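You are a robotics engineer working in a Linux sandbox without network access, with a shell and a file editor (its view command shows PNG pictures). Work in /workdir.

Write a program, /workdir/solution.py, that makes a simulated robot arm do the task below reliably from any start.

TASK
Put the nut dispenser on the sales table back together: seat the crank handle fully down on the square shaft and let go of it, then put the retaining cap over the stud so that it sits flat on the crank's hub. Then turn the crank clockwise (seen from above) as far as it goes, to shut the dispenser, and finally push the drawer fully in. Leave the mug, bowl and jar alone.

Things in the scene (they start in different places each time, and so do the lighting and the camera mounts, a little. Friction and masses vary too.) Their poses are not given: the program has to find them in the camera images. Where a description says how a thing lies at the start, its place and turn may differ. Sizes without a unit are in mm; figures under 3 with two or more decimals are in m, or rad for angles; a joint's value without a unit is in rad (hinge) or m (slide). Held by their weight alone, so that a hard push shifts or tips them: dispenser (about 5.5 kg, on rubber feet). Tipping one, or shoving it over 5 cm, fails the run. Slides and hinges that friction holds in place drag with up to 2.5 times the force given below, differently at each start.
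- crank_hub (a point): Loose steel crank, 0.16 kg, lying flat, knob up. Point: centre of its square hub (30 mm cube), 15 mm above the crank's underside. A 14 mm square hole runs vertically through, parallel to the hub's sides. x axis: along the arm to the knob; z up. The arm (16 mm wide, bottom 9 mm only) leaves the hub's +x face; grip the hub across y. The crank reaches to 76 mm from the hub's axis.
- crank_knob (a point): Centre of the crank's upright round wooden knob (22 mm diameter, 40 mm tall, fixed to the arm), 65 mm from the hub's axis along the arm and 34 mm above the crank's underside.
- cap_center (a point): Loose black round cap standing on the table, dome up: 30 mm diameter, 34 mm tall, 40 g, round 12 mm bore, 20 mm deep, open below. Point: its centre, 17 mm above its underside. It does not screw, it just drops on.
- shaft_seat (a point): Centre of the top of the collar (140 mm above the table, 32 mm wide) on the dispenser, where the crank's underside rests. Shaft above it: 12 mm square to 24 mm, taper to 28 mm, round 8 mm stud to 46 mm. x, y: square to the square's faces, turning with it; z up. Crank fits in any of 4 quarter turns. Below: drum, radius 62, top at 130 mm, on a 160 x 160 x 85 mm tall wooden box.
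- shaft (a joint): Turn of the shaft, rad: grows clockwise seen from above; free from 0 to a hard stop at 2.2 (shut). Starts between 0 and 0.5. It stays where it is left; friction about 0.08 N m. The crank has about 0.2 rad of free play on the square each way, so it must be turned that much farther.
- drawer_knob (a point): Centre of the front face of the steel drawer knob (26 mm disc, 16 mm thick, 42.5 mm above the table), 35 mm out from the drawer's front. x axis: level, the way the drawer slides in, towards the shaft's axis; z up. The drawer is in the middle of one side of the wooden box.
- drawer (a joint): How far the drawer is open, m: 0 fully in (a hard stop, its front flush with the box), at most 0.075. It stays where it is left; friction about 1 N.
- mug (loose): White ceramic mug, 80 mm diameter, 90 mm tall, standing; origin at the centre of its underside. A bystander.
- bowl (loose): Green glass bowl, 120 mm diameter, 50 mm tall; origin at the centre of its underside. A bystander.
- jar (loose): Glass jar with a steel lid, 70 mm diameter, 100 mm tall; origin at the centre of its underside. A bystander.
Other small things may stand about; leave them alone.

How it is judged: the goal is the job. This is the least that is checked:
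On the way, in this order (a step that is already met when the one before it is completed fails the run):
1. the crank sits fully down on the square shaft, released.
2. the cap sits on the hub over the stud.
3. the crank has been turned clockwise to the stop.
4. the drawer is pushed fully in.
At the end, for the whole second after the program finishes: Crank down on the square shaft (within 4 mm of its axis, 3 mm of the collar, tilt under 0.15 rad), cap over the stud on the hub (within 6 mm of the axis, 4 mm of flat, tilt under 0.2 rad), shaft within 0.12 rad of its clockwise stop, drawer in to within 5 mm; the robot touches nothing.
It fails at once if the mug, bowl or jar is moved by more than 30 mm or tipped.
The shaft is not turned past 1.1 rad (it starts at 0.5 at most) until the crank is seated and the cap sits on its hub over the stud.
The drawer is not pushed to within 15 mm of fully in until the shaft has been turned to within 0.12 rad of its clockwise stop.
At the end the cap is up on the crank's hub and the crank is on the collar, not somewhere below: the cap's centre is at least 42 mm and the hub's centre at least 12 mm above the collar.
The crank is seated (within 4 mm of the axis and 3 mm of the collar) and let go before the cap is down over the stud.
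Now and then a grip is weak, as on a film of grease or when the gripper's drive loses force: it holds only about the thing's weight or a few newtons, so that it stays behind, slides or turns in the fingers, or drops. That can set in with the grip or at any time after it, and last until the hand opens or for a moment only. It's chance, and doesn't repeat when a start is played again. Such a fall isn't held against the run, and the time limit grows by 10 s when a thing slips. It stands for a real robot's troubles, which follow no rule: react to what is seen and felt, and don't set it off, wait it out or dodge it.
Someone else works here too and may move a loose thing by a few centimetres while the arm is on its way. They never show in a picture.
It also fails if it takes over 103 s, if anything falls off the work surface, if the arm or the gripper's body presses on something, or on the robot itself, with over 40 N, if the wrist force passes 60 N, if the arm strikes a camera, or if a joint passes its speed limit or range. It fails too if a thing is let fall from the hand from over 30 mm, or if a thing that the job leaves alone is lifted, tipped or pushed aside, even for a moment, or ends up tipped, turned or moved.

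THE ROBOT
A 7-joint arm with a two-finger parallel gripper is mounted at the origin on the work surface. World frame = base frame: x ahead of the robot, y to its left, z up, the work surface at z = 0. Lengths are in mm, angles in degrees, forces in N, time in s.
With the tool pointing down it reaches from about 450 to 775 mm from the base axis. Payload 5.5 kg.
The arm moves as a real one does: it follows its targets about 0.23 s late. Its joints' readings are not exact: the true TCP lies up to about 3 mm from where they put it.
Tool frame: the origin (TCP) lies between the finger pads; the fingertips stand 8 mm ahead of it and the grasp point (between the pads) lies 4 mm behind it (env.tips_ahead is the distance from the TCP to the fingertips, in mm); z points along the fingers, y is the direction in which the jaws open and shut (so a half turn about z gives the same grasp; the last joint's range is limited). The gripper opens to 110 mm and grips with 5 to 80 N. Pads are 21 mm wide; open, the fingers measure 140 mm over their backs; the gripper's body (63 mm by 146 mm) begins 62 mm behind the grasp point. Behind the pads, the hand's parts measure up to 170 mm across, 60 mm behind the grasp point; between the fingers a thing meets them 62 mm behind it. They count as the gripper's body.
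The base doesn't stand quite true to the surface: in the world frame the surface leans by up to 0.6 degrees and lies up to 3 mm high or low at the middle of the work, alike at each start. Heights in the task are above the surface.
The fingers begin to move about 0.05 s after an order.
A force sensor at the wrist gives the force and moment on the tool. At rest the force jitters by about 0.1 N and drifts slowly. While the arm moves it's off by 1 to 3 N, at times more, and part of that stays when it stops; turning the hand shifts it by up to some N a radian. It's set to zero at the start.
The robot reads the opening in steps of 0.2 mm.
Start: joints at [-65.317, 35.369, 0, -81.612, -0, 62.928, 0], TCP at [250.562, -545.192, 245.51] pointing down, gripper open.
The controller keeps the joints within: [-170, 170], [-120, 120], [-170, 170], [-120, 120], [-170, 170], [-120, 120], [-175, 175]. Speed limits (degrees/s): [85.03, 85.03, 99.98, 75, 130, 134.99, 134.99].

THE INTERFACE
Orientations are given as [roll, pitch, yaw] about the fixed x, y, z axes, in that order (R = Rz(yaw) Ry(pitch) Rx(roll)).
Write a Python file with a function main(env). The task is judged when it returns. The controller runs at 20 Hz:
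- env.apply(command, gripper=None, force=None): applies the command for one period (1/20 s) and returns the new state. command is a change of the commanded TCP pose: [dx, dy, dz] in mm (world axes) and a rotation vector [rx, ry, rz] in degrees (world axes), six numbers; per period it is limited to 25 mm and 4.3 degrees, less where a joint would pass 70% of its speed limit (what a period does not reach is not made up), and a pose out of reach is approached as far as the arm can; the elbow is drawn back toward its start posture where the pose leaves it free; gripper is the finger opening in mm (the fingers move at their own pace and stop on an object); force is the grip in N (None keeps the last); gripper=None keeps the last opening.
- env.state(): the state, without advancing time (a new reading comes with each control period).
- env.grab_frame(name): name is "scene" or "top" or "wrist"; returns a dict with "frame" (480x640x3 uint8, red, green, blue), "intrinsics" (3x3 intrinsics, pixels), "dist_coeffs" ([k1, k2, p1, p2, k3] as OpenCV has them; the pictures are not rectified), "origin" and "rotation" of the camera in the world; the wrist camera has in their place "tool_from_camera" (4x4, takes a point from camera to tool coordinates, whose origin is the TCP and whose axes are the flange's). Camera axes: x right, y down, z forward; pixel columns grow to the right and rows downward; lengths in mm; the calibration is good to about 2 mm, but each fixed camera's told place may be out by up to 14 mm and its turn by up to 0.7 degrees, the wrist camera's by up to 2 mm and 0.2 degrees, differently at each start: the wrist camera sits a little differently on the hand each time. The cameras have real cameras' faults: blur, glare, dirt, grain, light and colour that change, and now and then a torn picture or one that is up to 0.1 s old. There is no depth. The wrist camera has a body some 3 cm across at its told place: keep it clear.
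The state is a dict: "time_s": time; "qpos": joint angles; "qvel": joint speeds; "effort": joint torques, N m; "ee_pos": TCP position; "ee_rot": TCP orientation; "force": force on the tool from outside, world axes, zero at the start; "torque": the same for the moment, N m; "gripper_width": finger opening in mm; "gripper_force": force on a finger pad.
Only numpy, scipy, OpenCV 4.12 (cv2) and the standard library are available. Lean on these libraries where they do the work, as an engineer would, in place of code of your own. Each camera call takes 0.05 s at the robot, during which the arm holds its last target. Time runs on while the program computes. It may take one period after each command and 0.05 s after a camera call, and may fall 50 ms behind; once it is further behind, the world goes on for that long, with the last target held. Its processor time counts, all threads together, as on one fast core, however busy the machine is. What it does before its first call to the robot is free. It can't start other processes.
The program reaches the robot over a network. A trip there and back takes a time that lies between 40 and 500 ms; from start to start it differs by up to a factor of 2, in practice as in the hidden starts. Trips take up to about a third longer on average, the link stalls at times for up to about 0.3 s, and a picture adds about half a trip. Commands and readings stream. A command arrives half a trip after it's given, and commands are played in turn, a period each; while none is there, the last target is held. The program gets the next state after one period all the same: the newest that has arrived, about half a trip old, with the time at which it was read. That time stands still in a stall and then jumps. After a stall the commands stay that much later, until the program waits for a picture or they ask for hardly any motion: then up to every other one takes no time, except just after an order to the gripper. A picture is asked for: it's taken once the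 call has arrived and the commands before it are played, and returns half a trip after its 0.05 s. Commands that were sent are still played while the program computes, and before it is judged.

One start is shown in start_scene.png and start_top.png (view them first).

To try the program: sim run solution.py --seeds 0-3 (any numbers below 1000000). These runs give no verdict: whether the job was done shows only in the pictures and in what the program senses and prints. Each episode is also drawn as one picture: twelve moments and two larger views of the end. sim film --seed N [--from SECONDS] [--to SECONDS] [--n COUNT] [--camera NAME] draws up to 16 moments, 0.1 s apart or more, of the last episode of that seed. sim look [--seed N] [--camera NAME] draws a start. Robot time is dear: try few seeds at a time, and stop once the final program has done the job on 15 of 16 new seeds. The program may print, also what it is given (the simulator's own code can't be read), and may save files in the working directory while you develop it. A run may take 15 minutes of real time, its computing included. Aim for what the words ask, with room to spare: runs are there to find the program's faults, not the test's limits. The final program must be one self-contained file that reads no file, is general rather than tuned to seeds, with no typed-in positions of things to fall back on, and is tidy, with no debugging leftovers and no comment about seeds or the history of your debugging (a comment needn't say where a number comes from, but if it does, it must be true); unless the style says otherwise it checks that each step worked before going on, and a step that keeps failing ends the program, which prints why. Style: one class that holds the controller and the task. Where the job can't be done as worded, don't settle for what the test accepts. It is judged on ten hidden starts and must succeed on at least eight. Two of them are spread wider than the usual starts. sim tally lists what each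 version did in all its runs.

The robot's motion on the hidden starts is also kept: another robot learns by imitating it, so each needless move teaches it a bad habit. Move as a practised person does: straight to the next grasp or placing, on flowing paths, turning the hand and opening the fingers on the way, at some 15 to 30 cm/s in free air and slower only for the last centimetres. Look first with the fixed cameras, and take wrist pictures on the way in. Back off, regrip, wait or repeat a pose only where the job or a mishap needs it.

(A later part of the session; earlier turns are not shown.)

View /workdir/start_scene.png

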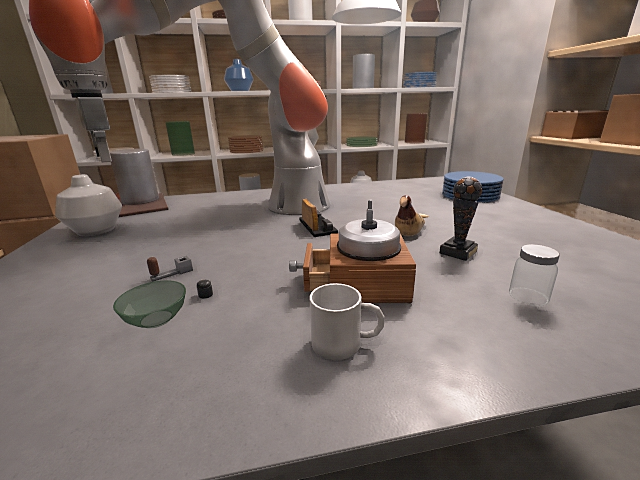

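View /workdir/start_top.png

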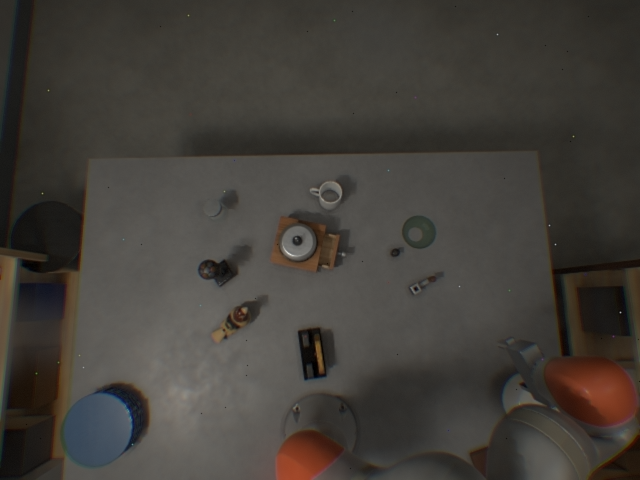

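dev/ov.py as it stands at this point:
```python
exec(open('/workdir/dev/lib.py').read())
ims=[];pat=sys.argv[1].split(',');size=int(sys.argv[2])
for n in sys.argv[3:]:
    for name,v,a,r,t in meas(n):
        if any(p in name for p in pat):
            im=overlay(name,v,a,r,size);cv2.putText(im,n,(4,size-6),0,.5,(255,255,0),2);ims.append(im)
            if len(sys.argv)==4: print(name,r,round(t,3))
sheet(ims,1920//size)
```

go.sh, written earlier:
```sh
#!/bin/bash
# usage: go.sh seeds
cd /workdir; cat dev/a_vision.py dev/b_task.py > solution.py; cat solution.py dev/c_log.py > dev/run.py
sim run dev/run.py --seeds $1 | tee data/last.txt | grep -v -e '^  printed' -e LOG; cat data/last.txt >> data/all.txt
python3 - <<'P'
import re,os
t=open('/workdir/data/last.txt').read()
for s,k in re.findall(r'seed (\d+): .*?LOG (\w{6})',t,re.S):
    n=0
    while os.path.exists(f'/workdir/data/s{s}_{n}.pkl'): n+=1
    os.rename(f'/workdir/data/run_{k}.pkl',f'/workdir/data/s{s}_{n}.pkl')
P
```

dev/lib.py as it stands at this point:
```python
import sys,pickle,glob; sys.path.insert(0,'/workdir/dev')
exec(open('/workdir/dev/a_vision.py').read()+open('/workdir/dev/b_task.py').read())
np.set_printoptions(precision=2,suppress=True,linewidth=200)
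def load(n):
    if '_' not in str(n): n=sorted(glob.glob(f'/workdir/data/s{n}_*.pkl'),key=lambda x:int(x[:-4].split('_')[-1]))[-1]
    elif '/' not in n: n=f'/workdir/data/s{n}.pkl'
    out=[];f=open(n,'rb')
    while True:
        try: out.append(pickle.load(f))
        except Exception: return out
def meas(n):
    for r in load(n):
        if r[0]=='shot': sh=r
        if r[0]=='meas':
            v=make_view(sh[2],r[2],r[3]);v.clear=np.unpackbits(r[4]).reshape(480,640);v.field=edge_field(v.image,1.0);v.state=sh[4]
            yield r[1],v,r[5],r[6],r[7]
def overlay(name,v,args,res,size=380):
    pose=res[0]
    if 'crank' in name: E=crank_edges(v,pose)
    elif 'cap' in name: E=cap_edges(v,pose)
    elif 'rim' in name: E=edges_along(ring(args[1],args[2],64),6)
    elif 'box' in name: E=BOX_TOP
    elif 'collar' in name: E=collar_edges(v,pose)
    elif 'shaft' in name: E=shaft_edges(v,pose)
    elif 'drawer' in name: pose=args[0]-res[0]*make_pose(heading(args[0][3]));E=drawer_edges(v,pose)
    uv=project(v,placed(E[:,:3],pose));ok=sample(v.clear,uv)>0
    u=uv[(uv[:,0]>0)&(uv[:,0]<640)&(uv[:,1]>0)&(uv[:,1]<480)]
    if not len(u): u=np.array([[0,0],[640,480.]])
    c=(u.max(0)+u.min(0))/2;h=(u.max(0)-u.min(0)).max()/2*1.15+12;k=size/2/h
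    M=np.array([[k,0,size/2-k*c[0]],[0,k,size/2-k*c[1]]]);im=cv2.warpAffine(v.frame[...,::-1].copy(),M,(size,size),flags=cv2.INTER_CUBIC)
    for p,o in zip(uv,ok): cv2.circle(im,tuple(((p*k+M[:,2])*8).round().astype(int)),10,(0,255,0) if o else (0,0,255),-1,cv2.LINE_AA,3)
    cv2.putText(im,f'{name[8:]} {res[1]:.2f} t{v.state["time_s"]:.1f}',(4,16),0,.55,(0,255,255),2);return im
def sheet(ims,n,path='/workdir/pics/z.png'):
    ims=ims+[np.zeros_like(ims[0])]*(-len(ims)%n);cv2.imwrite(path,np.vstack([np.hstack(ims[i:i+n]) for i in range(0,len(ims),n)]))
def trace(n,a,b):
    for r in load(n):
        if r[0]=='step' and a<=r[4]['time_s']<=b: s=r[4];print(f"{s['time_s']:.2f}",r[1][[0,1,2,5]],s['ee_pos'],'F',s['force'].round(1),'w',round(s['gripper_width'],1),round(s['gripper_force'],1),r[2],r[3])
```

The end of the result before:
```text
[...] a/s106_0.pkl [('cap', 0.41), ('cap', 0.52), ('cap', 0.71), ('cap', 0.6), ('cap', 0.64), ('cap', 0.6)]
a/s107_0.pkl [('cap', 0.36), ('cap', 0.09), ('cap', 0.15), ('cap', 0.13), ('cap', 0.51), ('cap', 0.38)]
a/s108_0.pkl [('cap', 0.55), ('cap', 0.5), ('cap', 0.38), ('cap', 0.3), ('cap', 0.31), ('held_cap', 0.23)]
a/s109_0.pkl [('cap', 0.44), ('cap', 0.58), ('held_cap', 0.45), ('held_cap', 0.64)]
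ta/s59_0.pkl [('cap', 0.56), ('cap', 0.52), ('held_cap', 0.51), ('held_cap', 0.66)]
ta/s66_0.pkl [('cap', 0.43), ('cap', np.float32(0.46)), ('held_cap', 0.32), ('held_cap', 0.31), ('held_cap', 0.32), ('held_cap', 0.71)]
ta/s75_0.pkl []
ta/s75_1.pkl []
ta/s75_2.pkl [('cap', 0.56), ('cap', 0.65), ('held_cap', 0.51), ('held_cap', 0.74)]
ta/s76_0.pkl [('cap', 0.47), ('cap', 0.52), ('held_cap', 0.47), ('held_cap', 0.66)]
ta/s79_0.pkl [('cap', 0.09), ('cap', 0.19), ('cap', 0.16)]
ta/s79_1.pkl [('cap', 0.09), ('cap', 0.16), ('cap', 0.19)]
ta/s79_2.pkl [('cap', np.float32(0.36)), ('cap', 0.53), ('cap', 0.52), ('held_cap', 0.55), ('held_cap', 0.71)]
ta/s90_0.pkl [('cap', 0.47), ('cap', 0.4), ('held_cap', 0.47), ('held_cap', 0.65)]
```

```bash
cd /workdir && cat dev/a_vision.py dev/b_task.py > solution.py && grep -n -i -E "dbg|seed|print\(|open\(|todo" solution.py; diff <(cat dev/a_v10.bak dev/b_v10.bak) solution.py | grep '^>' | head -90; sim run solution.py --seeds 200-203 | tee -a data/final.txt
```

```text
659:        print(f"{self.state['time_s']:5.1f} s  {text}")
> WORK_AREA = (590, -30), (330, 570)     # centre and half size of the patch of table that is searched
> WRIST_RANGE = 155.0               # of the last joint, either way
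> def box_edges(view, pose):
>     return unhidden(view, BOX_TOP, pose, [DRUM_SOLID])
> 
> 
>     lightness = np.clip(np.median(rim - around, 1), -1, 0.2)
>     score = agreement(view, outside, poses) + agreement(view, inside, poses) + lightness
>     """A green disc."""
>     body, around = (sample(tones, project(view, centres[..., None, :] + points @ view.rotation.T))
>                     for points in (np.vstack([ring(inner, 0, 8), ring(inner / 2, 0, 4)]), ring(outer, 0, 12)))
>     shifts = variations(np.zeros(5), (-2, 0, 2), (-2, 0, 2))
>     roundness = np.max([agreement(view, rim, poses + shift) for shift in shifts], 0)
>     rings = np.vstack([ring(radius, 0, 20) for radius in (26, 34, 42, 50)])
>     around = sample(tones[..., 0], project(view, spots[:, None] + rings))
> def best_fit(fits):
>     return max(fits, key=lambda fit: fit[1])
> 
> 
>     """Of poses that lie close together, the one at which a model agrees best, and that agreement."""
>     near = (-1, 0, 1)
>     pose, _ = best_of(view, crank_edges, variations(poses[score.argmax()], near, near, yaw=np.arange(-6, 6.1)))
>         poses = variations(tilted, np.arange(-4, 4.1), (-1.2, 0, 1.2), np.arange(-14, 7, 2))
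>         options.append(best_of(view, crank_edges, poses))
>     other, other_score = best_fit(fits)
>     return best_fit(fits)
>     return best_fit(fit_edges(view, rim, pose, [4, 4, 0, 0, 0], (6, 3)) for pose in poses)
>     spread = [5, 5, 5, 2, 0]
>     poses = match_flat(view, box_edges(view, guess), guess, half, 2.0, guess[3] + np.arange(-6, 6.1, 2), 2)
>     pose, _ = best_fit(fit_edges(view, box_edges(view, pose), pose, spread, (8, 4)) for pose in poses)
>     return fit_edges(view, box_edges(view, pose), pose, spread, (3, 2))
>         self.overhead = []            # the places of things as the overhead camera has them
>         self.searched = []            # the last places where a part was looked for in vain
>         self.report("the job is done")
>         rotation = Rotation.from_euler("xyz", shot["rotation"], degrees=True).as_matrix()
>         view = make_view(shot, shot["origin"], rotation, 0.8)
>         turns = Rotation.from_euler("xyz", [before["ee_rot"], self.state["ee_rot"]], degrees=True)
>         tool = turns.mean([1, 2]).as_matrix()
>         trouble = self.pick_out_crank(top, tones) or self.pick_out_cap(top, tones, scene)
>         self.overhead = [self.mug, self.bowl, self.cap]
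>         return trouble
>         self.searched = self.searched[-1:] + [searched]
>         for place in self.overhead:
>             place[:2] += (pose - self.box)[:2]
>         self.box, self.overhead = pose, []
>             height = 75 if look and not misses else 125
>             goal = at_height(pose, self.table + height) + 25 * misses * heading(self.hand[3])
>         turning = np.abs(yaws - start) + np.abs(yaws - onward) + 0.2 * np.abs(yaws - (start + onward) / 2)
>         crowding = np.maximum(25 - self.clearance(point, yaws, mind_cap), 0)
>         return yaws[(turning + 15 * crowding + 1000 * self.wrist_excess(point, yaws)).argmin()]
>         excess = np.maximum(self.wrist_excess(knobs[0], options),
>                             self.wrist_excess(knobs[1], options - self.turn_left()))
>         way = self.lift_off(170 if apart(self.hand, self.box) > 130 else goal[2])
>         if self.move(*way, goal, yaw=yaw, until=self.dropped):
>                     self.report("the crank feels seated, though no picture shows it")
>                 self.report(f"the crank is seated, {height:.1f} mm above the collar by the camera")
>         way = []
>         if distance > 130:
>             way = [*self.lift_off(150), at_height(goal + (self.hand[:3] - goal) * 110 / distance, goal[2])]
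>                 self.report(f"the cap is on, {apart(pose, top):.1f} mm off the axis by the camera")
>         turn = turned()
>         if -3 < turn - expected < 27:
>             self.report(f"the stop was felt after {turn:.0f} degrees, with at least {expected:.0f} expected")
>         self.report(f"the drawer's stop was felt {self.drawer_open:.1f} mm before it was expected")
>         return None
seed 200: ran (41.42 s, 0.69 s of it while the program computed)
  peaks (forces smoothed over 0.04 s; joint_speed as a share of its limit): {'wrist_N': 27.09, 'joint_speed': 0.58}
  printed:
     13.6 s  the crank is seated, -1.0 mm above the collar by the camera
     27.1 s  the cap is on, 0.3 mm off the axis by the camera
     32.7 s  the stop was felt after 135 degrees, with at least 121 expected
     39.7 s  the drawer's stop was felt 1.7 mm before it was expected
     39.7 s  the job is done
seed 201: ran (34.91 s, 0.48 s of it while the program computed)
  peaks (forces smoothed over 0.04 s; joint_speed as a share of its limit): {'wrist_N': 25.89, 'joint_speed': 0.54}
  printed:
     12.5 s  the crank is seated, -1.4 mm above the collar by the camera
     23.4 s  the cap is on, 0.4 mm off the axis by the camera
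     27.8 s  the stop was felt after 121 degrees, with at least 110 expected
     33.5 s  the drawer's stop was felt 1.7 mm before it was expected
     33.5 s  the job is done
seed 202: ran (39.73 s, 0.78 s of it while the program computed)
  peaks (forces smoothed over 0.04 s; joint_speed as a share of its limit): {'wrist_N': 23.05, 'joint_speed': 0.57}
  printed:
     14.4 s  the crank is seated, -1.2 mm above the collar by the camera
     26.9 s  the cap is on, 0.3 mm off the axis by the camera
     31.9 s  the stop was felt after 146 degrees, with at least 134 expected
     38.1 s  the drawer's stop was felt 2.0 mm before it was expected
     38.1 s  the job is done
seed 203: ran (35.73 s, 0.73 s of it while the program computed)
  peaks (forces smoothed over 0.04 s; joint_speed as a share of its limit): {'wrist_N': 22.56, 'joint_speed': 0.55}; upsets: ['crank was moved 23 mm at 2.1 s']
  printed:
     12.7 s  the crank is seated, -0.9 mm above the collar by the camera
     22.8 s  the cap is on, 0.8 mm off the axis by the camera
     28.1 s  the stop was felt after 145 degrees, with at least 130 expected
     34.3 s  the drawer's stop was felt 0.9 mm before it was expected
     34.3 s  the job is done
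seed 200 drawn, picture: /workdir/pics/film_68_200.png
seed 201 drawn, picture: /workdir/pics/film_68_201.png
seed 202 drawn, picture: /workdir/pics/film_68_202.png
seed 203 drawn, picture: /workdir/pics/film_68_203.png
4 run
```

View /workdir/pics/film_68_200.png

```bash
cd /workdir && sim run solution.py --seeds 204-207 | tee -a data/final.txt
```

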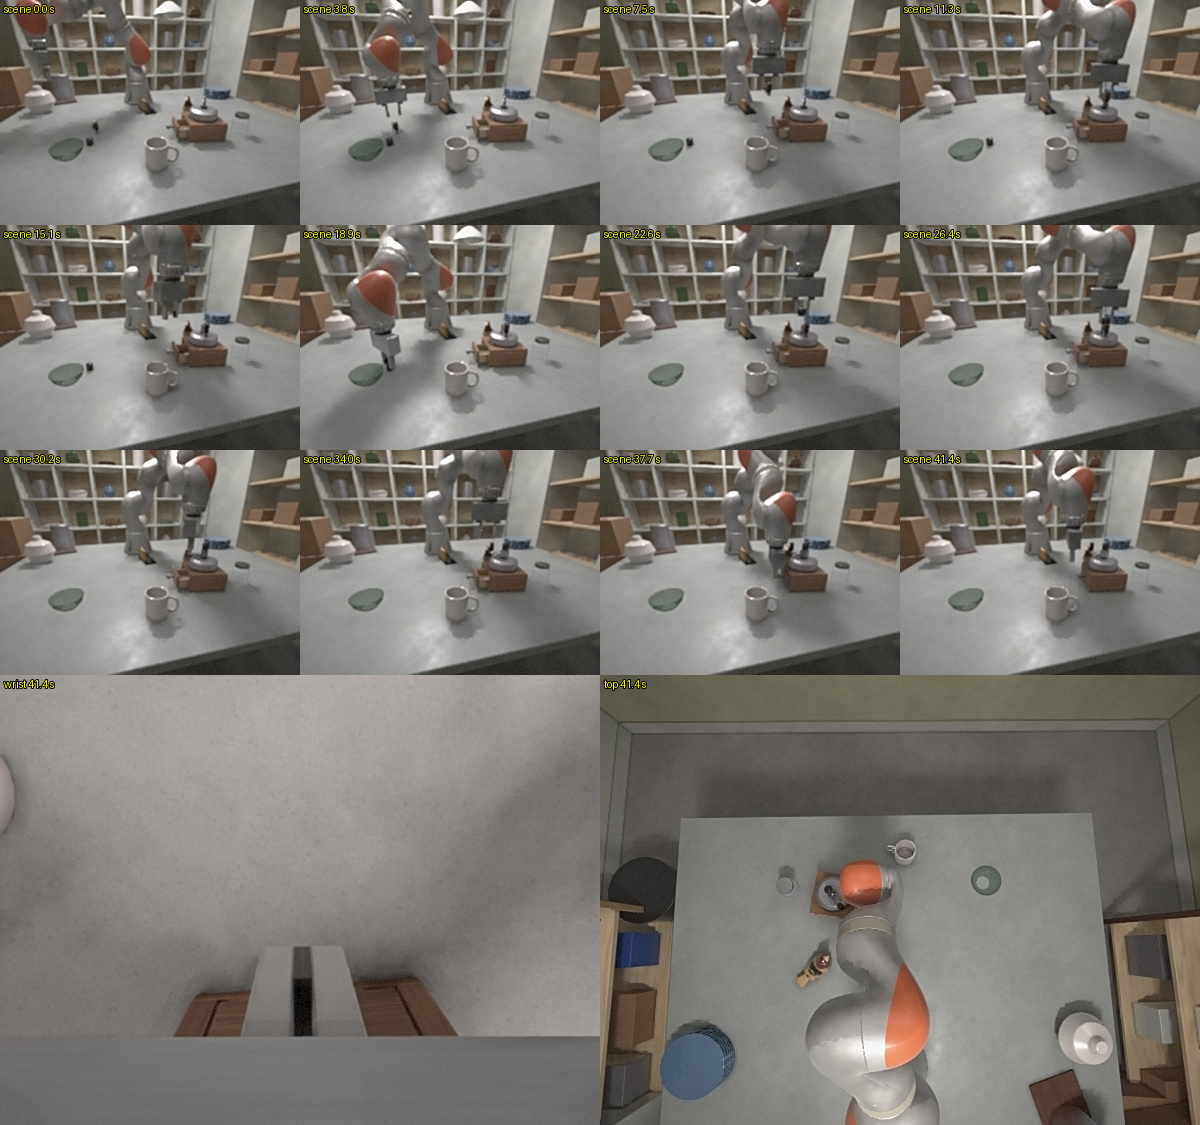

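```text
seed 204: ran (37.72 s, 0.7 s of it while the program computed)
  peaks (forces smoothed over 0.04 s; joint_speed as a share of its limit): {'wrist_N': 23.43, 'joint_speed': 0.55}
  printed:
     13.4 s  the crank is seated, 0.2 mm above the collar by the camera
     25.4 s  the cap is on, 0.8 mm off the axis by the camera
     30.2 s  the stop was felt after 153 degrees, with at least 138 expected
     36.3 s  the drawer's stop was felt 1.5 mm before it was expected
     36.3 s  the job is done
seed 205: ran (36.98 s, 0.69 s of it while the program computed)
  peaks (forces smoothed over 0.04 s; joint_speed as a share of its limit): {'wrist_N': 23.29, 'joint_speed': 0.57}; upsets: ['crank was moved 21 mm at 1.6 s']
  printed:
     14.1 s  the crank is seated, -0.2 mm above the collar by the camera
     25.4 s  the cap is on, 0.2 mm off the axis by the camera
     30.3 s  the stop was felt after 143 degrees, with at least 130 expected
     35.5 s  the drawer's stop was felt 2.8 mm before it was expected
     35.5 s  the job is done
seed 206: ran (36.63 s, 0.85 s of it while the program computed)
  peaks (forces smoothed over 0.04 s; joint_speed as a share of its limit): {'wrist_N': 25.22, 'joint_speed': 0.55}; upsets: ['crank was moved 22 mm at 2.6 s']
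  printed:
     13.3 s  the crank is seated, 0.2 mm above the collar by the camera
     24.1 s  the cap is on, 0.8 mm off the axis by the camera
     29.3 s  the stop was felt after 124 degrees, with at least 111 expected
     35.2 s  the drawer's stop was felt 2.3 mm before it was expected
     35.2 s  the job is done
seed 207: ran (34.62 s, 0.57 s of it while the program computed)
  peaks (forces smoothed over 0.04 s; joint_speed as a share of its limit): {'wrist_N': 24.53, 'joint_speed': 0.56}; upsets: ['crank was moved 16 mm at 1.4 s']
  printed:
     13.8 s  the crank is seated, 0.2 mm above the collar by the camera
     23.3 s  the cap is on, 0.6 mm off the axis by the camera
     27.8 s  the stop was felt after 134 degrees, with at least 119 expected
     32.9 s  the drawer's stop was felt 2.4 mm before it was expected
     32.9 s  the job is done
seed 204 drawn, picture: /workdir/pics/film_72_204.png
seed 205 drawn, picture: /workdir/pics/film_72_205.png
seed 206 drawn, picture: /workdir/pics/film_72_206.png
seed 207 drawn, picture: /workdir/pics/film_72_207.png
4 run
```

```bash
cd /workdir && sim run solution.py --seeds 208-211 | tee -a data/final.txt
```

```text
seed 208: ran (38.21 s, 0.7 s of it while the program computed)
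  peaks (forces smoothed over 0.04 s; joint_speed as a share of its limit): {'wrist_N': 24.57, 'joint_speed': 0.54}
  printed:
     13.9 s  the crank is seated, -0.1 mm above the collar by the camera
     24.8 s  the cap is on, 0.3 mm off the axis by the camera
     29.8 s  the stop was felt after 122 degrees, with at least 110 expected
     36.6 s  the drawer's stop was felt 0.0 mm before it was expected
     36.6 s  the job is done
seed 209: ran (39.29 s, 0.53 s of it while the program computed)
  peaks (forces smoothed over 0.04 s; joint_speed as a share of its limit): {'wrist_N': 25.78, 'joint_speed': 0.55}
  printed:
     11.2 s  the crank has caught on the square, twisting it
     15.7 s  the crank is seated, 0.3 mm above the collar by the camera
     26.1 s  the cap is on, 1.1 mm off the axis by the camera
     31.8 s  the stop was felt after 142 degrees, with at least 127 expected
     37.8 s  the drawer's stop was felt 1.8 mm before it was expected
     37.8 s  the job is done
seed 210: ran (35.19 s, 0.59 s of it while the program computed)
  peaks (forces smoothed over 0.04 s; joint_speed as a share of its limit): {'wrist_N': 22.93, 'joint_speed': 0.55}; upsets: ['crank was moved 23 mm at 1.7 s']
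  printed:
     12.3 s  the crank is seated, -0.8 mm above the collar by the camera
     22.3 s  the cap is on, 0.3 mm off the axis by the camera
     27.4 s  the stop was felt after 153 degrees, with at least 137 expected
     33.8 s  the drawer's stop was felt 0.3 mm before it was expected
     33.8 s  the job is done
seed 211: ran (37.51 s, 0.68 s of it while the program computed)
  peaks (forces smoothed over 0.04 s; joint_speed as a share of its limit): {'wrist_N': 25.36, 'joint_speed': 0.56}; upsets: ['crank was moved 22 mm at 2.5 s']
  printed:
     14.1 s  the crank is seated, -1.8 mm above the collar by the camera
     25.3 s  the cap is on, 1.8 mm off the axis by the camera
     30.2 s  the stop was felt after 144 degrees, with at least 131 expected
     35.9 s  the drawer's stop was felt 2.5 mm before it was expected
     35.9 s  the job is done
seed 208 drawn, picture: /workdir/pics/film_76_208.png
seed 209 drawn, picture: /workdir/pics/film_76_209.png
seed 210 drawn, picture: /workdir/pics/film_76_210.png
seed 211 drawn, picture: /workdir/pics/film_76_211.png
4 run
```

```bash
cd /workdir && sim run solution.py --seeds 212-215 | tee -a data/final.txt; sim tally | tail -3; rm -f pics/z.png; python3 - <<'E'
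import cv2,glob,numpy as np
ims=[]
for s in range(200,216):
    im=cv2.imread(sorted(glob.glob(f'/workdir/pics/film_*_{s}.png'))[-1])
    a=cv2.resize(im[450+50:450+190,900+120:900+280],(240,210),interpolation=cv2.INTER_CUBIC)
    b=cv2.resize(im[675+130:675+305,600+150:600+350],(240,210),interpolation=cv2.INTER_CUBIC)
    c=cv2.resize(im[675+230:675+410,60:540],(480,180))
    t=np.vstack([np.hstack([a,b]),c]);cv2.putText(t,str(s),(4,18),0,.6,(0,255,255),2);ims.append(t)
cv2.imwrite('/workdir/pics/z.png',np.vstack([np.hstack(ims[i:i+4]) for i in range(0,16,4)]))
E
```

View /workdir/pics/z.png

```text
seed 212: ran (34.78 s, 0.73 s of it while the program computed)
  peaks (forces smoothed over 0.04 s; joint_speed as a share of its limit): {'wrist_N': 24.13, 'joint_speed': 0.58}
  printed:
     11.6 s  the crank is seated, -0.0 mm above the collar by the camera
     21.8 s  the cap is on, 1.7 mm off the axis by the camera
     27.0 s  the stop was felt after 150 degrees, with at least 136 expected
     33.4 s  the drawer's stop was felt -1.1 mm before it was expected
     33.4 s  the job is done
seed 213: ran (50.08 s, 0.92 s of it while the program computed)
  peaks (forces smoothed over 0.04 s; joint_speed as a share of its limit): {'wrist_N': 23.85, 'joint_speed': 0.58}
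  printed:
     14.4 s  trying to seat the crank: it has turned or slid in the fingers
     25.3 s  the crank is seated, -0.2 mm above the collar by the camera
     36.8 s  the cap is on, 0.3 mm off the axis by the camera
     42.1 s  the stop was felt after 145 degrees, with at least 130 expected
     48.6 s  the drawer's stop was felt 0.4 mm before it was expected
     48.6 s  the job is done
seed 214: ran (35.64 s, 0.72 s of it while the program computed)
  peaks (forces smoothed over 0.04 s; joint_speed as a share of its limit): {'wrist_N': 21.66, 'joint_speed': 0.55}; upsets: ['crank was moved 24 mm at 2.0 s']
  printed:
     13.2 s  the crank is seated, -0.5 mm above the collar by the camera
     23.9 s  the cap is on, 0.2 mm off the axis by the camera
     28.7 s  the stop was felt after 138 degrees, with at least 123 expected
     34.2 s  the drawer's stop was felt 2.1 mm before it was expected
     34.2 s  the job is done
seed 215: ran (34.2 s, 0.78 s of it while the program computed)
  peaks (forces smoothed over 0.04 s; joint_speed as a share of its limit): {'wrist_N': 22.86, 'joint_speed': 0.54}; upsets: ['crank was moved 25 mm at 1.7 s']
  printed:
     12.2 s  the crank is seated, 0.2 mm above the collar by the camera
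     22.2 s  the cap is on, 0.1 mm off the axis by the camera
     26.9 s  the stop was felt after 136 degrees, with at least 121 expected
     32.7 s  the drawer's stop was felt 1.5 mm before it was expected
     32.7 s  the job is done
seed 212 drawn, picture: /workdir/pics/film_80_212.png
seed 213 drawn, picture: /workdir/pics/film_80_213.png
seed 214 drawn, picture: /workdir/pics/film_80_214.png
seed 215 drawn, picture: /workdir/pics/film_80_215.png
4 run
version 13, dev/fault.py: 1 runs, on seeds 108; peak wrist force 25 N, highest fall 52 mm, largest shift of a thing to be left alone 0 mm
version 14, dev/fault.py: 1 runs, on seeds 109; peak wrist force 25 N, highest fall 88 mm, largest shift of a thing to be left alone 0 mm
version 15, solution.py as it stands: 16 runs, on seeds 200-215; peak wrist force 27 N, highest fall 0 mm, largest shift of a thing to be left alone 0 mm
```

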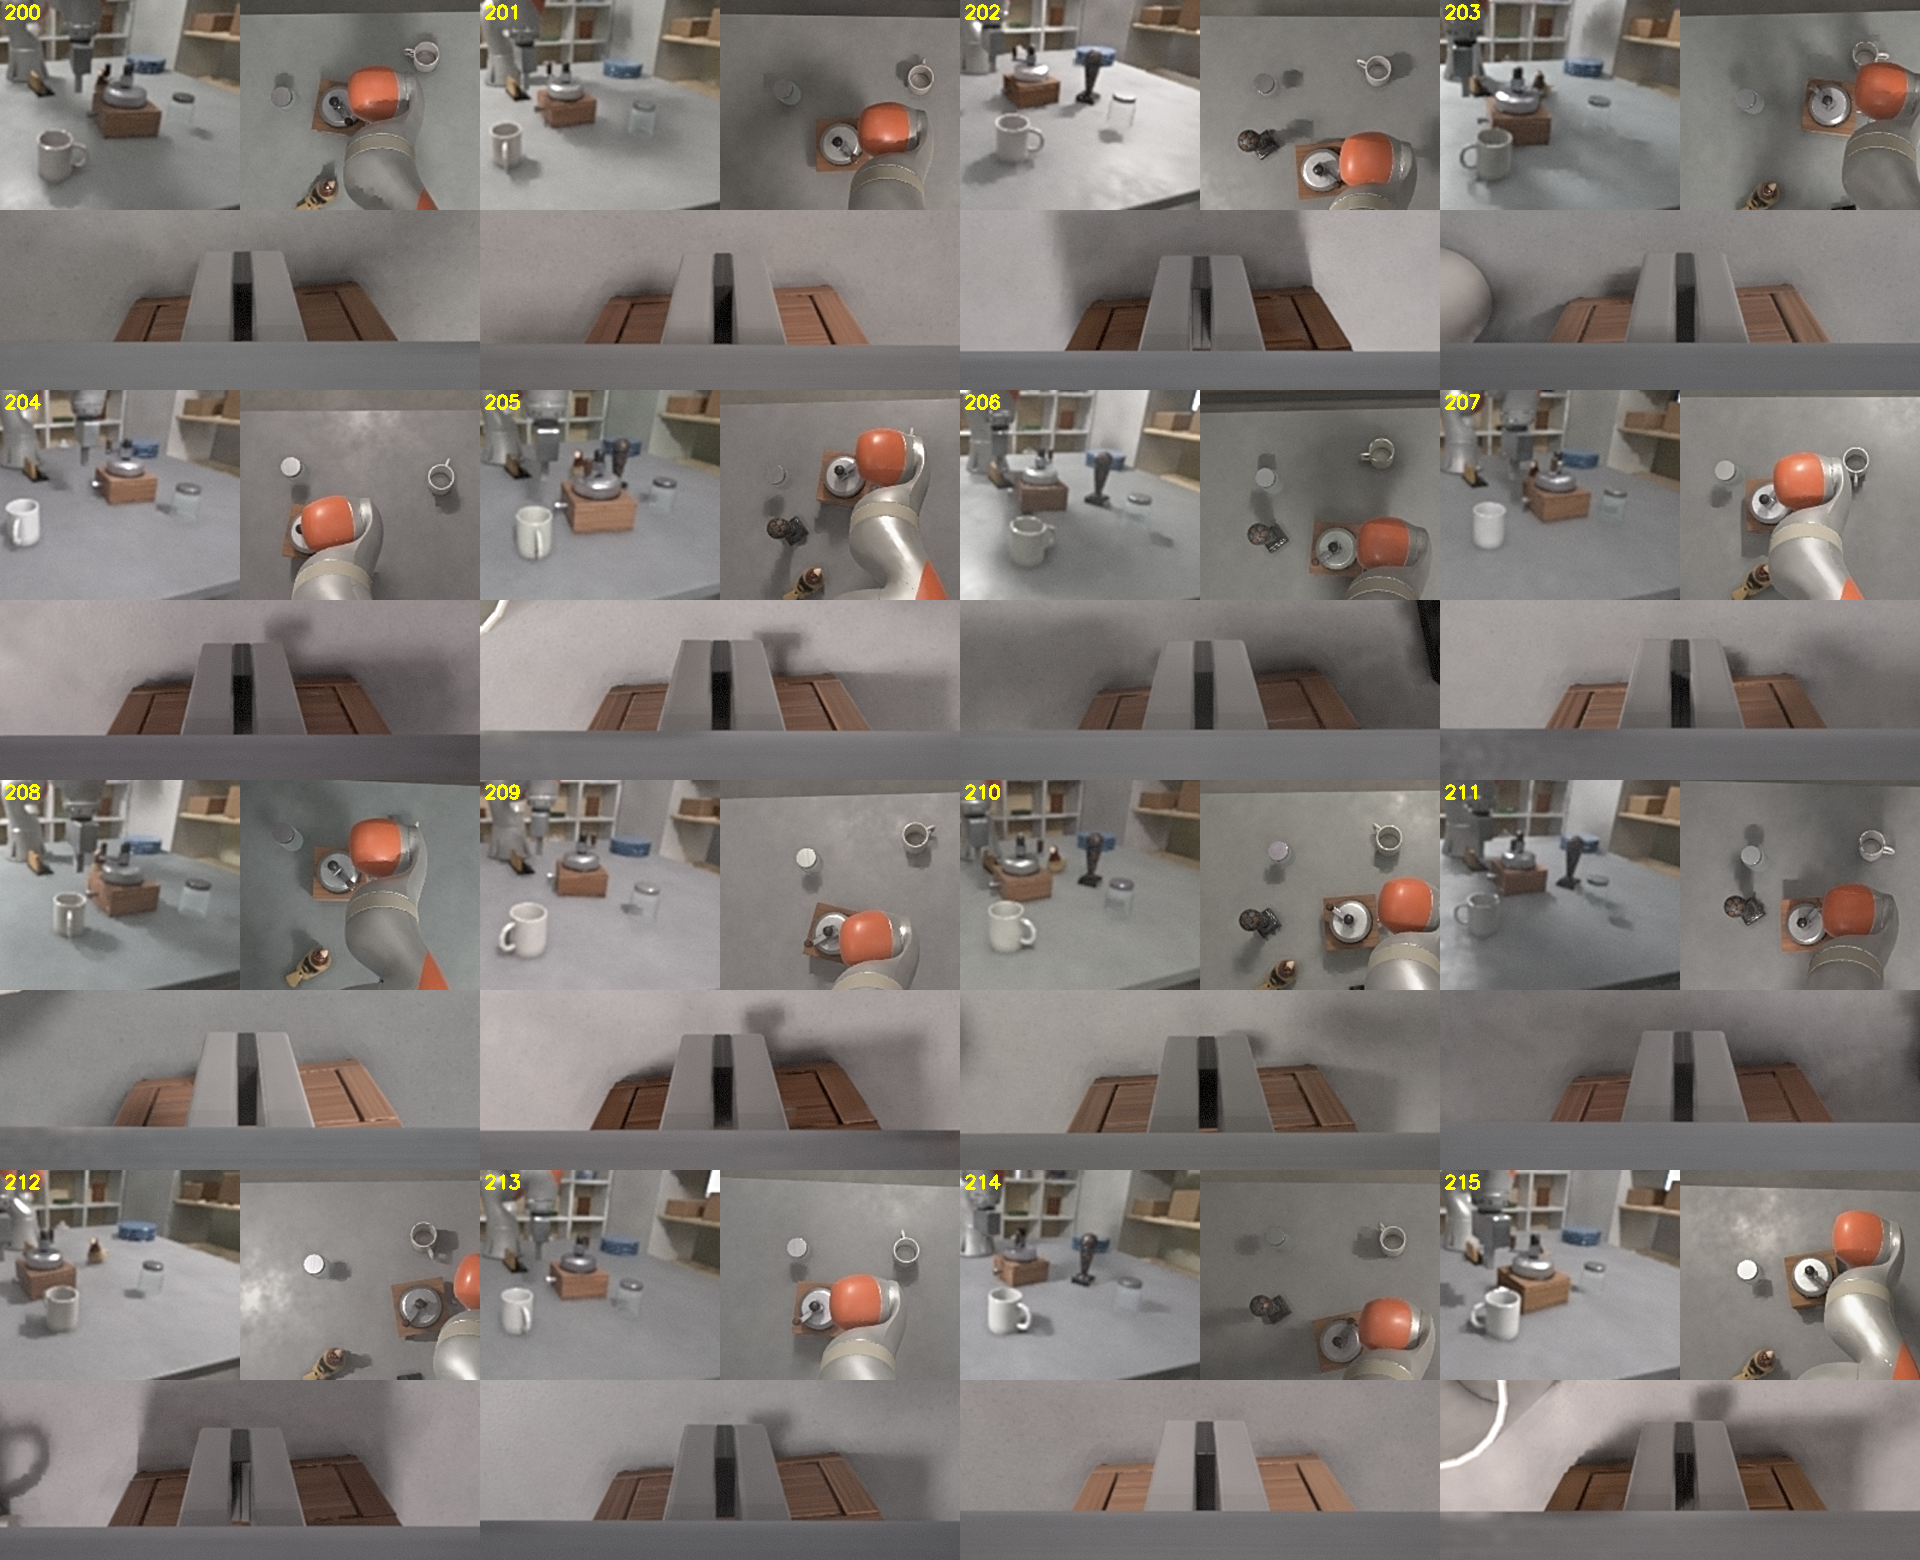

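```bash
cd /workdir && sim film --seed 213 --from 4.5 --to 11 --n 12 --camera wrist | tee /tmp/o && cp $(awk '{print $2}' /tmp/o) pics/z.png; cmp <(cat dev/a_vision.py dev/b_task.py) solution.py && wc -l solution.py
```

View /workdir/pics/z.png

```text
picture: /workdir/pics/part_3_213.png
1327 solution.py
```

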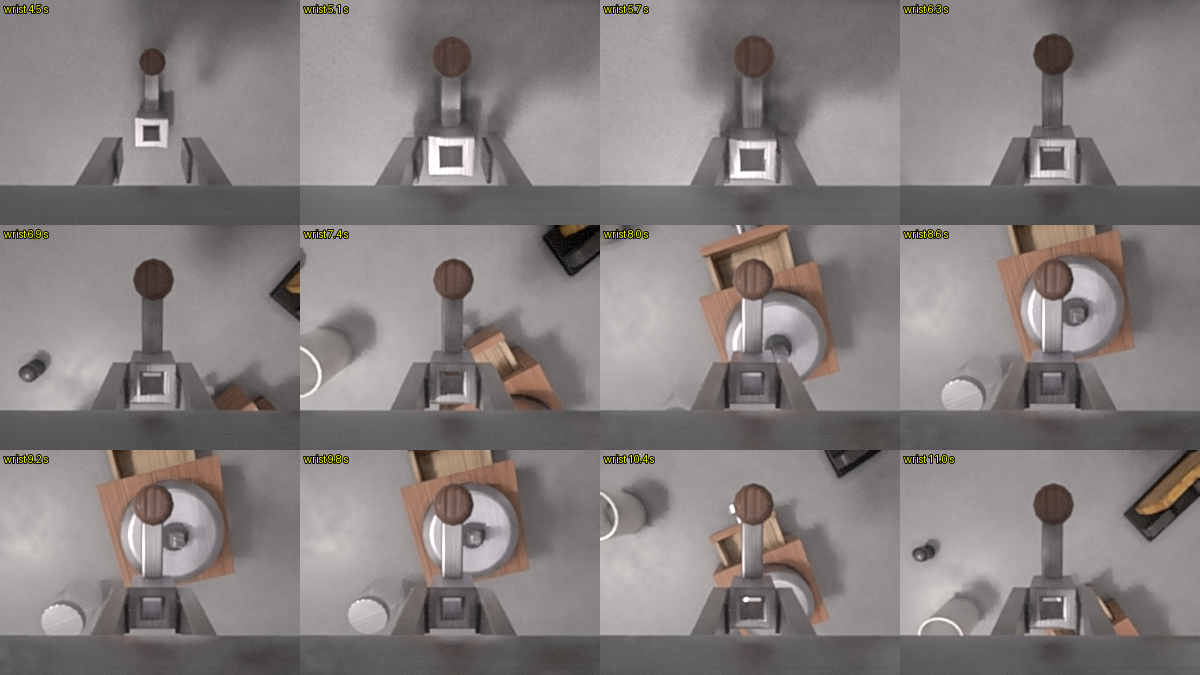

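```bash
cd /workdir && cp solution.py dev/solution_v15.py && dev/go.sh 213 && rm -f pics/z.png && OMP_NUM_THREADS=1 python3 dev/ov.py held_crank 480 213 6_0 108 && cd dev && python3 -c "
from lib import *
for s in ('213','6_0'):
  for n,v,a,r,t in meas(s):
    if 'held_crank' in n: print(s,a[0],r,measure_held(v,crank_edges,a[0],[3,3,1.2,.1,.2]),measure_held_crank(v,a[0]))
"
```

View /workdir/pics/z.png

```text
seed 213: ran (38.37 s, 0.7 s of it while the program computed)
  peaks (forces smoothed over 0.04 s; joint_speed as a share of its limit): {'wrist_N': 25.41, 'joint_speed': 0.58}
     13.4 s  the crank is seated, -0.2 mm above the collar by the camera
     25.2 s  the cap is on, 0.3 mm off the axis by the camera
     30.4 s  the stop was felt after 144 degrees, with at least 130 expected
     36.8 s  the drawer's stop was felt 0.4 mm before it was expected
     36.8 s  the job is done
seed 213 drawn, picture: /workdir/pics/film_81_213.png
1 run
213 [573.52 231.71 205.89 252.91   0.  ] (array([572.38, 231.53, 206.13, 252.87,   0.42]), 0.6059089933084352) (array([572.38, 231.53, 206.13, 252.87,   0.42]), 0.6059089933084352) (array([572.38, 231.53, 206.13, 252.87,   0.42]), 0.6059089933084352)
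6_0 [506.47  96.89 205.94 341.95   0.  ] (array([502.77,  96.74, 200.38, 341.94,   8.29]), 0.558704150846989) (array([509.4 ,  94.39, 206.26, 341.91,   0.01]), 0.37656445532062244) (array([502.77,  96.74, 200.38, 341.94,   8.29]), 0.558704150846989)
6_0 [506.45  96.92 205.91 341.96   0.  ] (array([499.84,  97.71, 200.5 , 341.95,  14.58]), 0.6125635272128976) (array([502.83,  96.4 , 204.93, 341.91,   0.11]), 0.358921577221223) (array([499.84,  97.71, 200.5 , 341.95,  14.58]), 0.6125635272128976)
6_0 [506.47  96.95 205.93 341.96   0.  ] (array([505.61,  95.98, 203.91, 342.09,  -0.06]), 0.5830563033410912) (array([505.57,  95.99, 203.83, 342.09,  -0.07]), 0.5904255935724164) (array([505.57,  95.99, 203.83, 342.09,  -0.07]), 0.5904255935724164)
```

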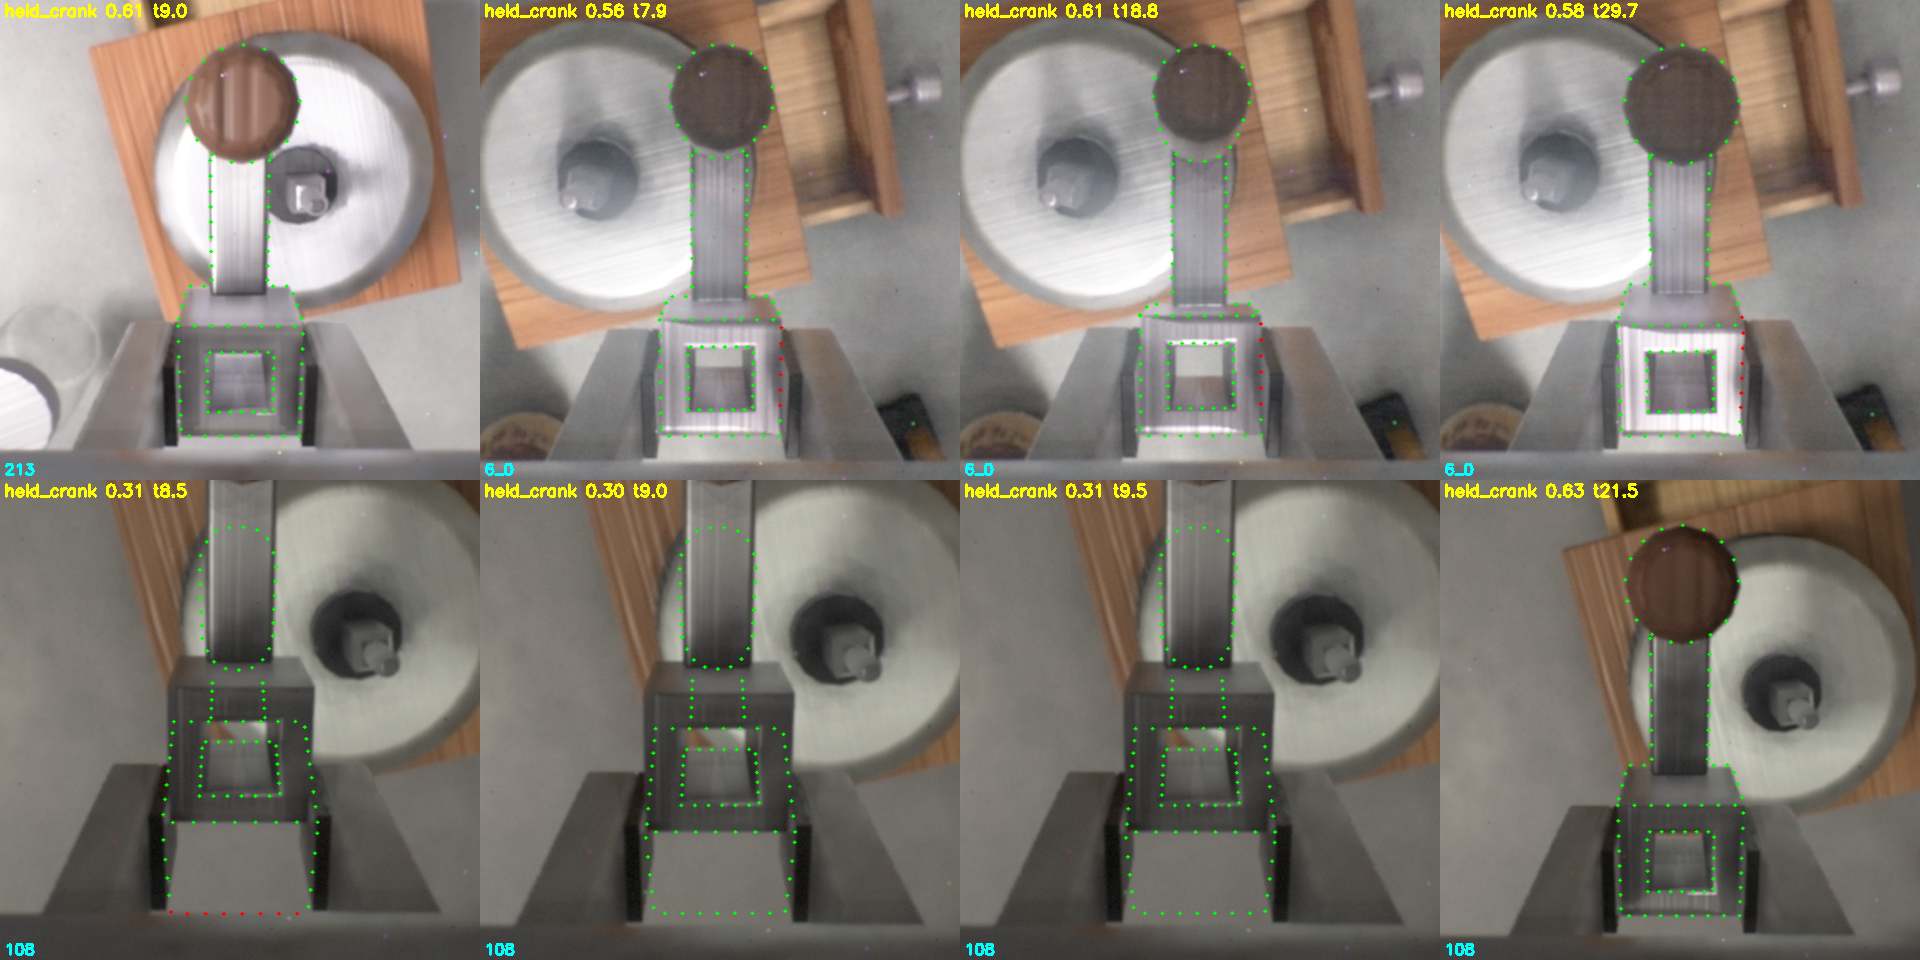

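```bash
cd /workdir/dev && cat > t_held.py <<'E'
from lib import *
rng=np.random.default_rng(0)
def askew(p,g,s): return s<FAIR_FIT or abs(p[4])>4 or p[2]-g[2]<-9
for s in ['213','100','101','102','103','104','105','106','107','109','75','79','59','66','90','11']:
    n,v,a,r,t=[m for m in meas(s) if 'held_crank' in m[0]][0]
    out={}
    for kind in ('guess','noise','blur','tear'):
        bad=[];err=[]
        for k in range(12 if s=='213' else 4):
            g=a[0].copy();im=v.frame.astype(np.float32)
            if kind=='guess': g[:3]+=rng.uniform(-1.5,1.5,3)
            if kind=='noise': im=im+rng.normal(0,7,im.shape)
            if kind=='blur': im=cv2.GaussianBlur(im,(0,0),rng.uniform(1,2.5))+rng.normal(0,2,im.shape)
            if kind=='tear': y=rng.integers(100,380); im[y:]=np.roll(im[y:],rng.choice([-1,1])*rng.integers(4,25),1)
            w=make_view(dict(frame=im.clip(0,255).astype(np.uint8),intrinsics=v.matrix,dist_coeffs=v.distortion),v.origin,v.rotation);w.clear=v.clear
            p,sc=measure_held_crank(w,g)
            if askew(p,g,sc): bad.append((round(p[4]),round(p[2]-g[2]),round(sc,2)))
            else: err.append(apart(p,r[0]))
        out[kind]=(bad,round(float(max(err or [0])),1))
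    print(s,round(r[1],2),out)
E
OMP_NUM_THREADS=1 python3 t_held.py
```

```text
213 0.61 {'guess': ([], 0.3), 'noise': ([], 0.3), 'blur': ([], 0.6), 'tear': ([], 4.0)}
100 0.53 {'guess': ([], 0.1), 'noise': ([], 0.1), 'blur': ([], 0.3), 'tear': ([], 3.1)}
101 0.64 {'guess': ([], 0.2), 'noise': ([], 0.0), 'blur': ([], 0.1), 'tear': ([], 1.0)}
102 0.5 {'guess': ([], 1.1), 'noise': ([], 0.9), 'blur': ([], 1.0), 'tear': ([], 3.3)}
103 0.56 {'guess': ([(2, -11, 0.56)], 0.5), 'noise': ([], 1.5), 'blur': ([], 1.9), 'tear': ([], 2.1)}
104 0.57 {'guess': ([], 0.0), 'noise': ([], 0.1), 'blur': ([], 0.6), 'tear': ([], 3.2)}
105 0.64 {'guess': ([], 0.0), 'noise': ([], 0.1), 'blur': ([], 0.1), 'tear': ([], 4.1)}
106 0.61 {'guess': ([], 0.0), 'noise': ([], 0.1), 'blur': ([], 0.1), 'tear': ([(0, 0, 0.23)], 1.5)}
107 0.53 {'guess': ([], 1.0), 'noise': ([], 1.1), 'blur': ([], 2.3), 'tear': ([(-4, 6, 0.38), (-4, 6, 0.37)], 1.9)}
109 0.59 {'guess': ([], 0.9), 'noise': ([], 0.5), 'blur': ([], 0.3), 'tear': ([], 5.5)}
75 0.58 {'guess': ([], 0.0), 'noise': ([], 0.1), 'blur': ([], 0.3), 'tear': ([], 3.1)}
79 0.58 {'guess': ([], 0.8), 'noise': ([], 0.1), 'blur': ([], 0.8), 'tear': ([], 3.3)}
59 0.64 {'guess': ([], 0.1), 'noise': ([], 0.1), 'blur': ([], 0.3), 'tear': ([], 2.5)}
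66 0.57 {'guess': ([], 0.1), 'noise': ([], 0.1), 'blur': ([], 2.1), 'tear': ([], 3.5)}
90 0.6 {'guess': ([], 0.1), 'noise': ([], 0.1), 'blur': ([], 0.7), 'tear': ([], 1.8)}
11 0.51 {'guess': ([], 2.7), 'noise': ([], 2.7), 'blur': ([], 2.7), 'tear': ([], 2.9)}
```

```bash
cd /workdir && sim film --seed 213 --from 4.5 --to 11 --n 12 --camera wrist | tee /tmp/o && rm -f pics/z.png && python3 - <<'E'
import cv2,numpy as np
a=cv2.imread('/workdir/pics/part_3_213.png');b=cv2.imread(open('/tmp/o').read().split()[1])
def c(im,i): r,k=divmod(i,4); return cv2.resize(im[r*225+20:r*225+200,k*300+100:k*300+205],None,fx=4,fy=4,interpolation=cv2.INTER_CUBIC)
o=np.hstack([c(a,3),c(a,8),c(b,3),c(b,7)])
for y in range(0,720,80): o[y,::6]=(0,255,255)
cv2.imwrite('/workdir/pics/z.png',o)
E
```

View /workdir/pics/z.png

```text
picture: /workdir/pics/part_4_213.png
```

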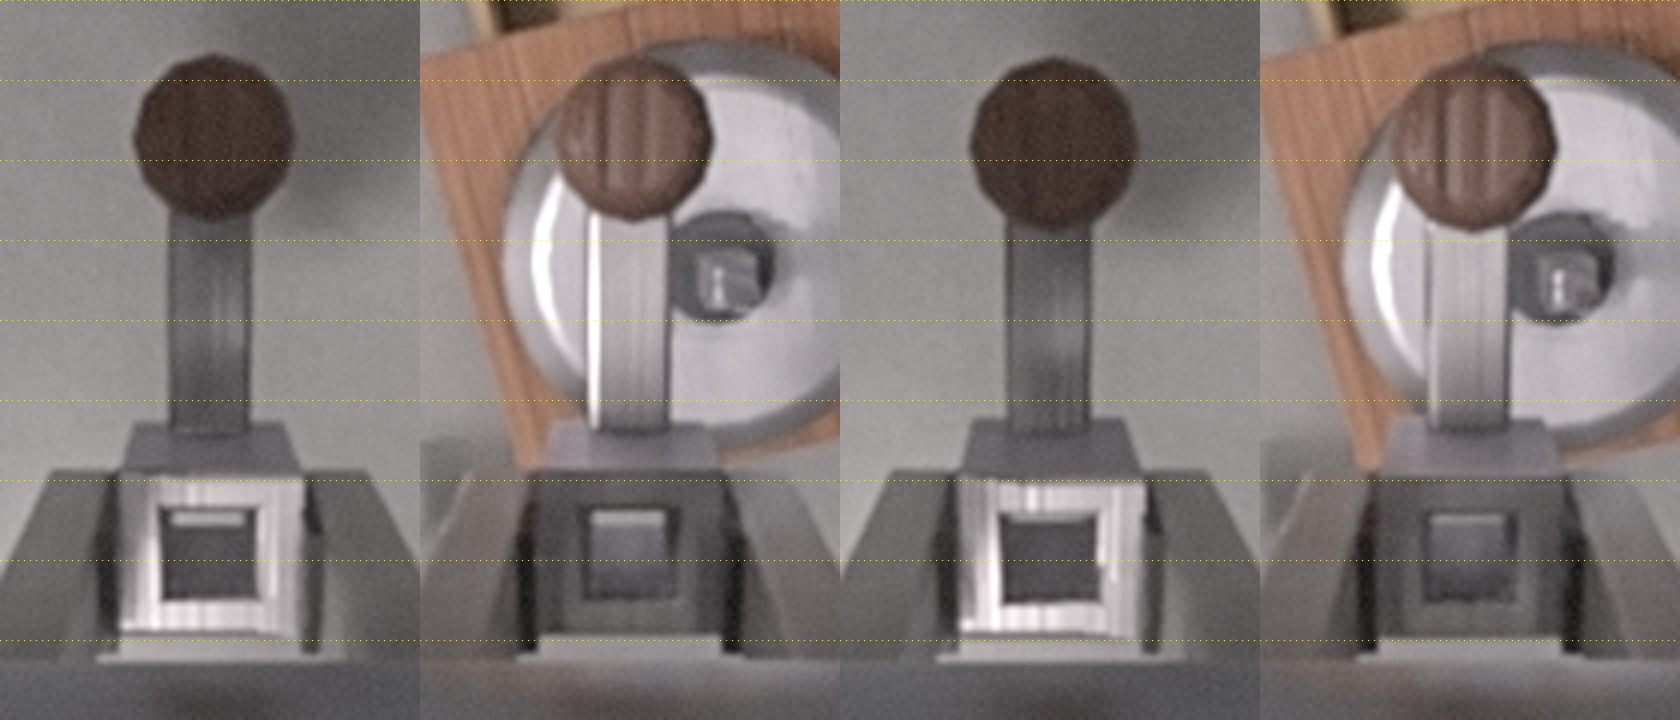

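```bash
cd /workdir && cmp solution.py dev/solution_v15.py && echo unchanged; sim tally | tail -3; grep -c "the job is done" data/final.txt; grep -c "crank was moved" data/final.txt
```

```text
unchanged
version 14, dev/fault.py: 1 runs, on seeds 109; peak wrist force 25 N, highest fall 88 mm, largest shift of a thing to be left alone 0 mm
version 15, solution.py as it stands: 16 runs, on seeds 200-215; peak wrist force 27 N, highest fall 0 mm, largest shift of a thing to be left alone 0 mm
version 16, dev/run.py: 1 runs, on seeds 213; peak wrist force 25 N, highest fall 0 mm, largest shift of a thing to be left alone 0 mm
16
8
```

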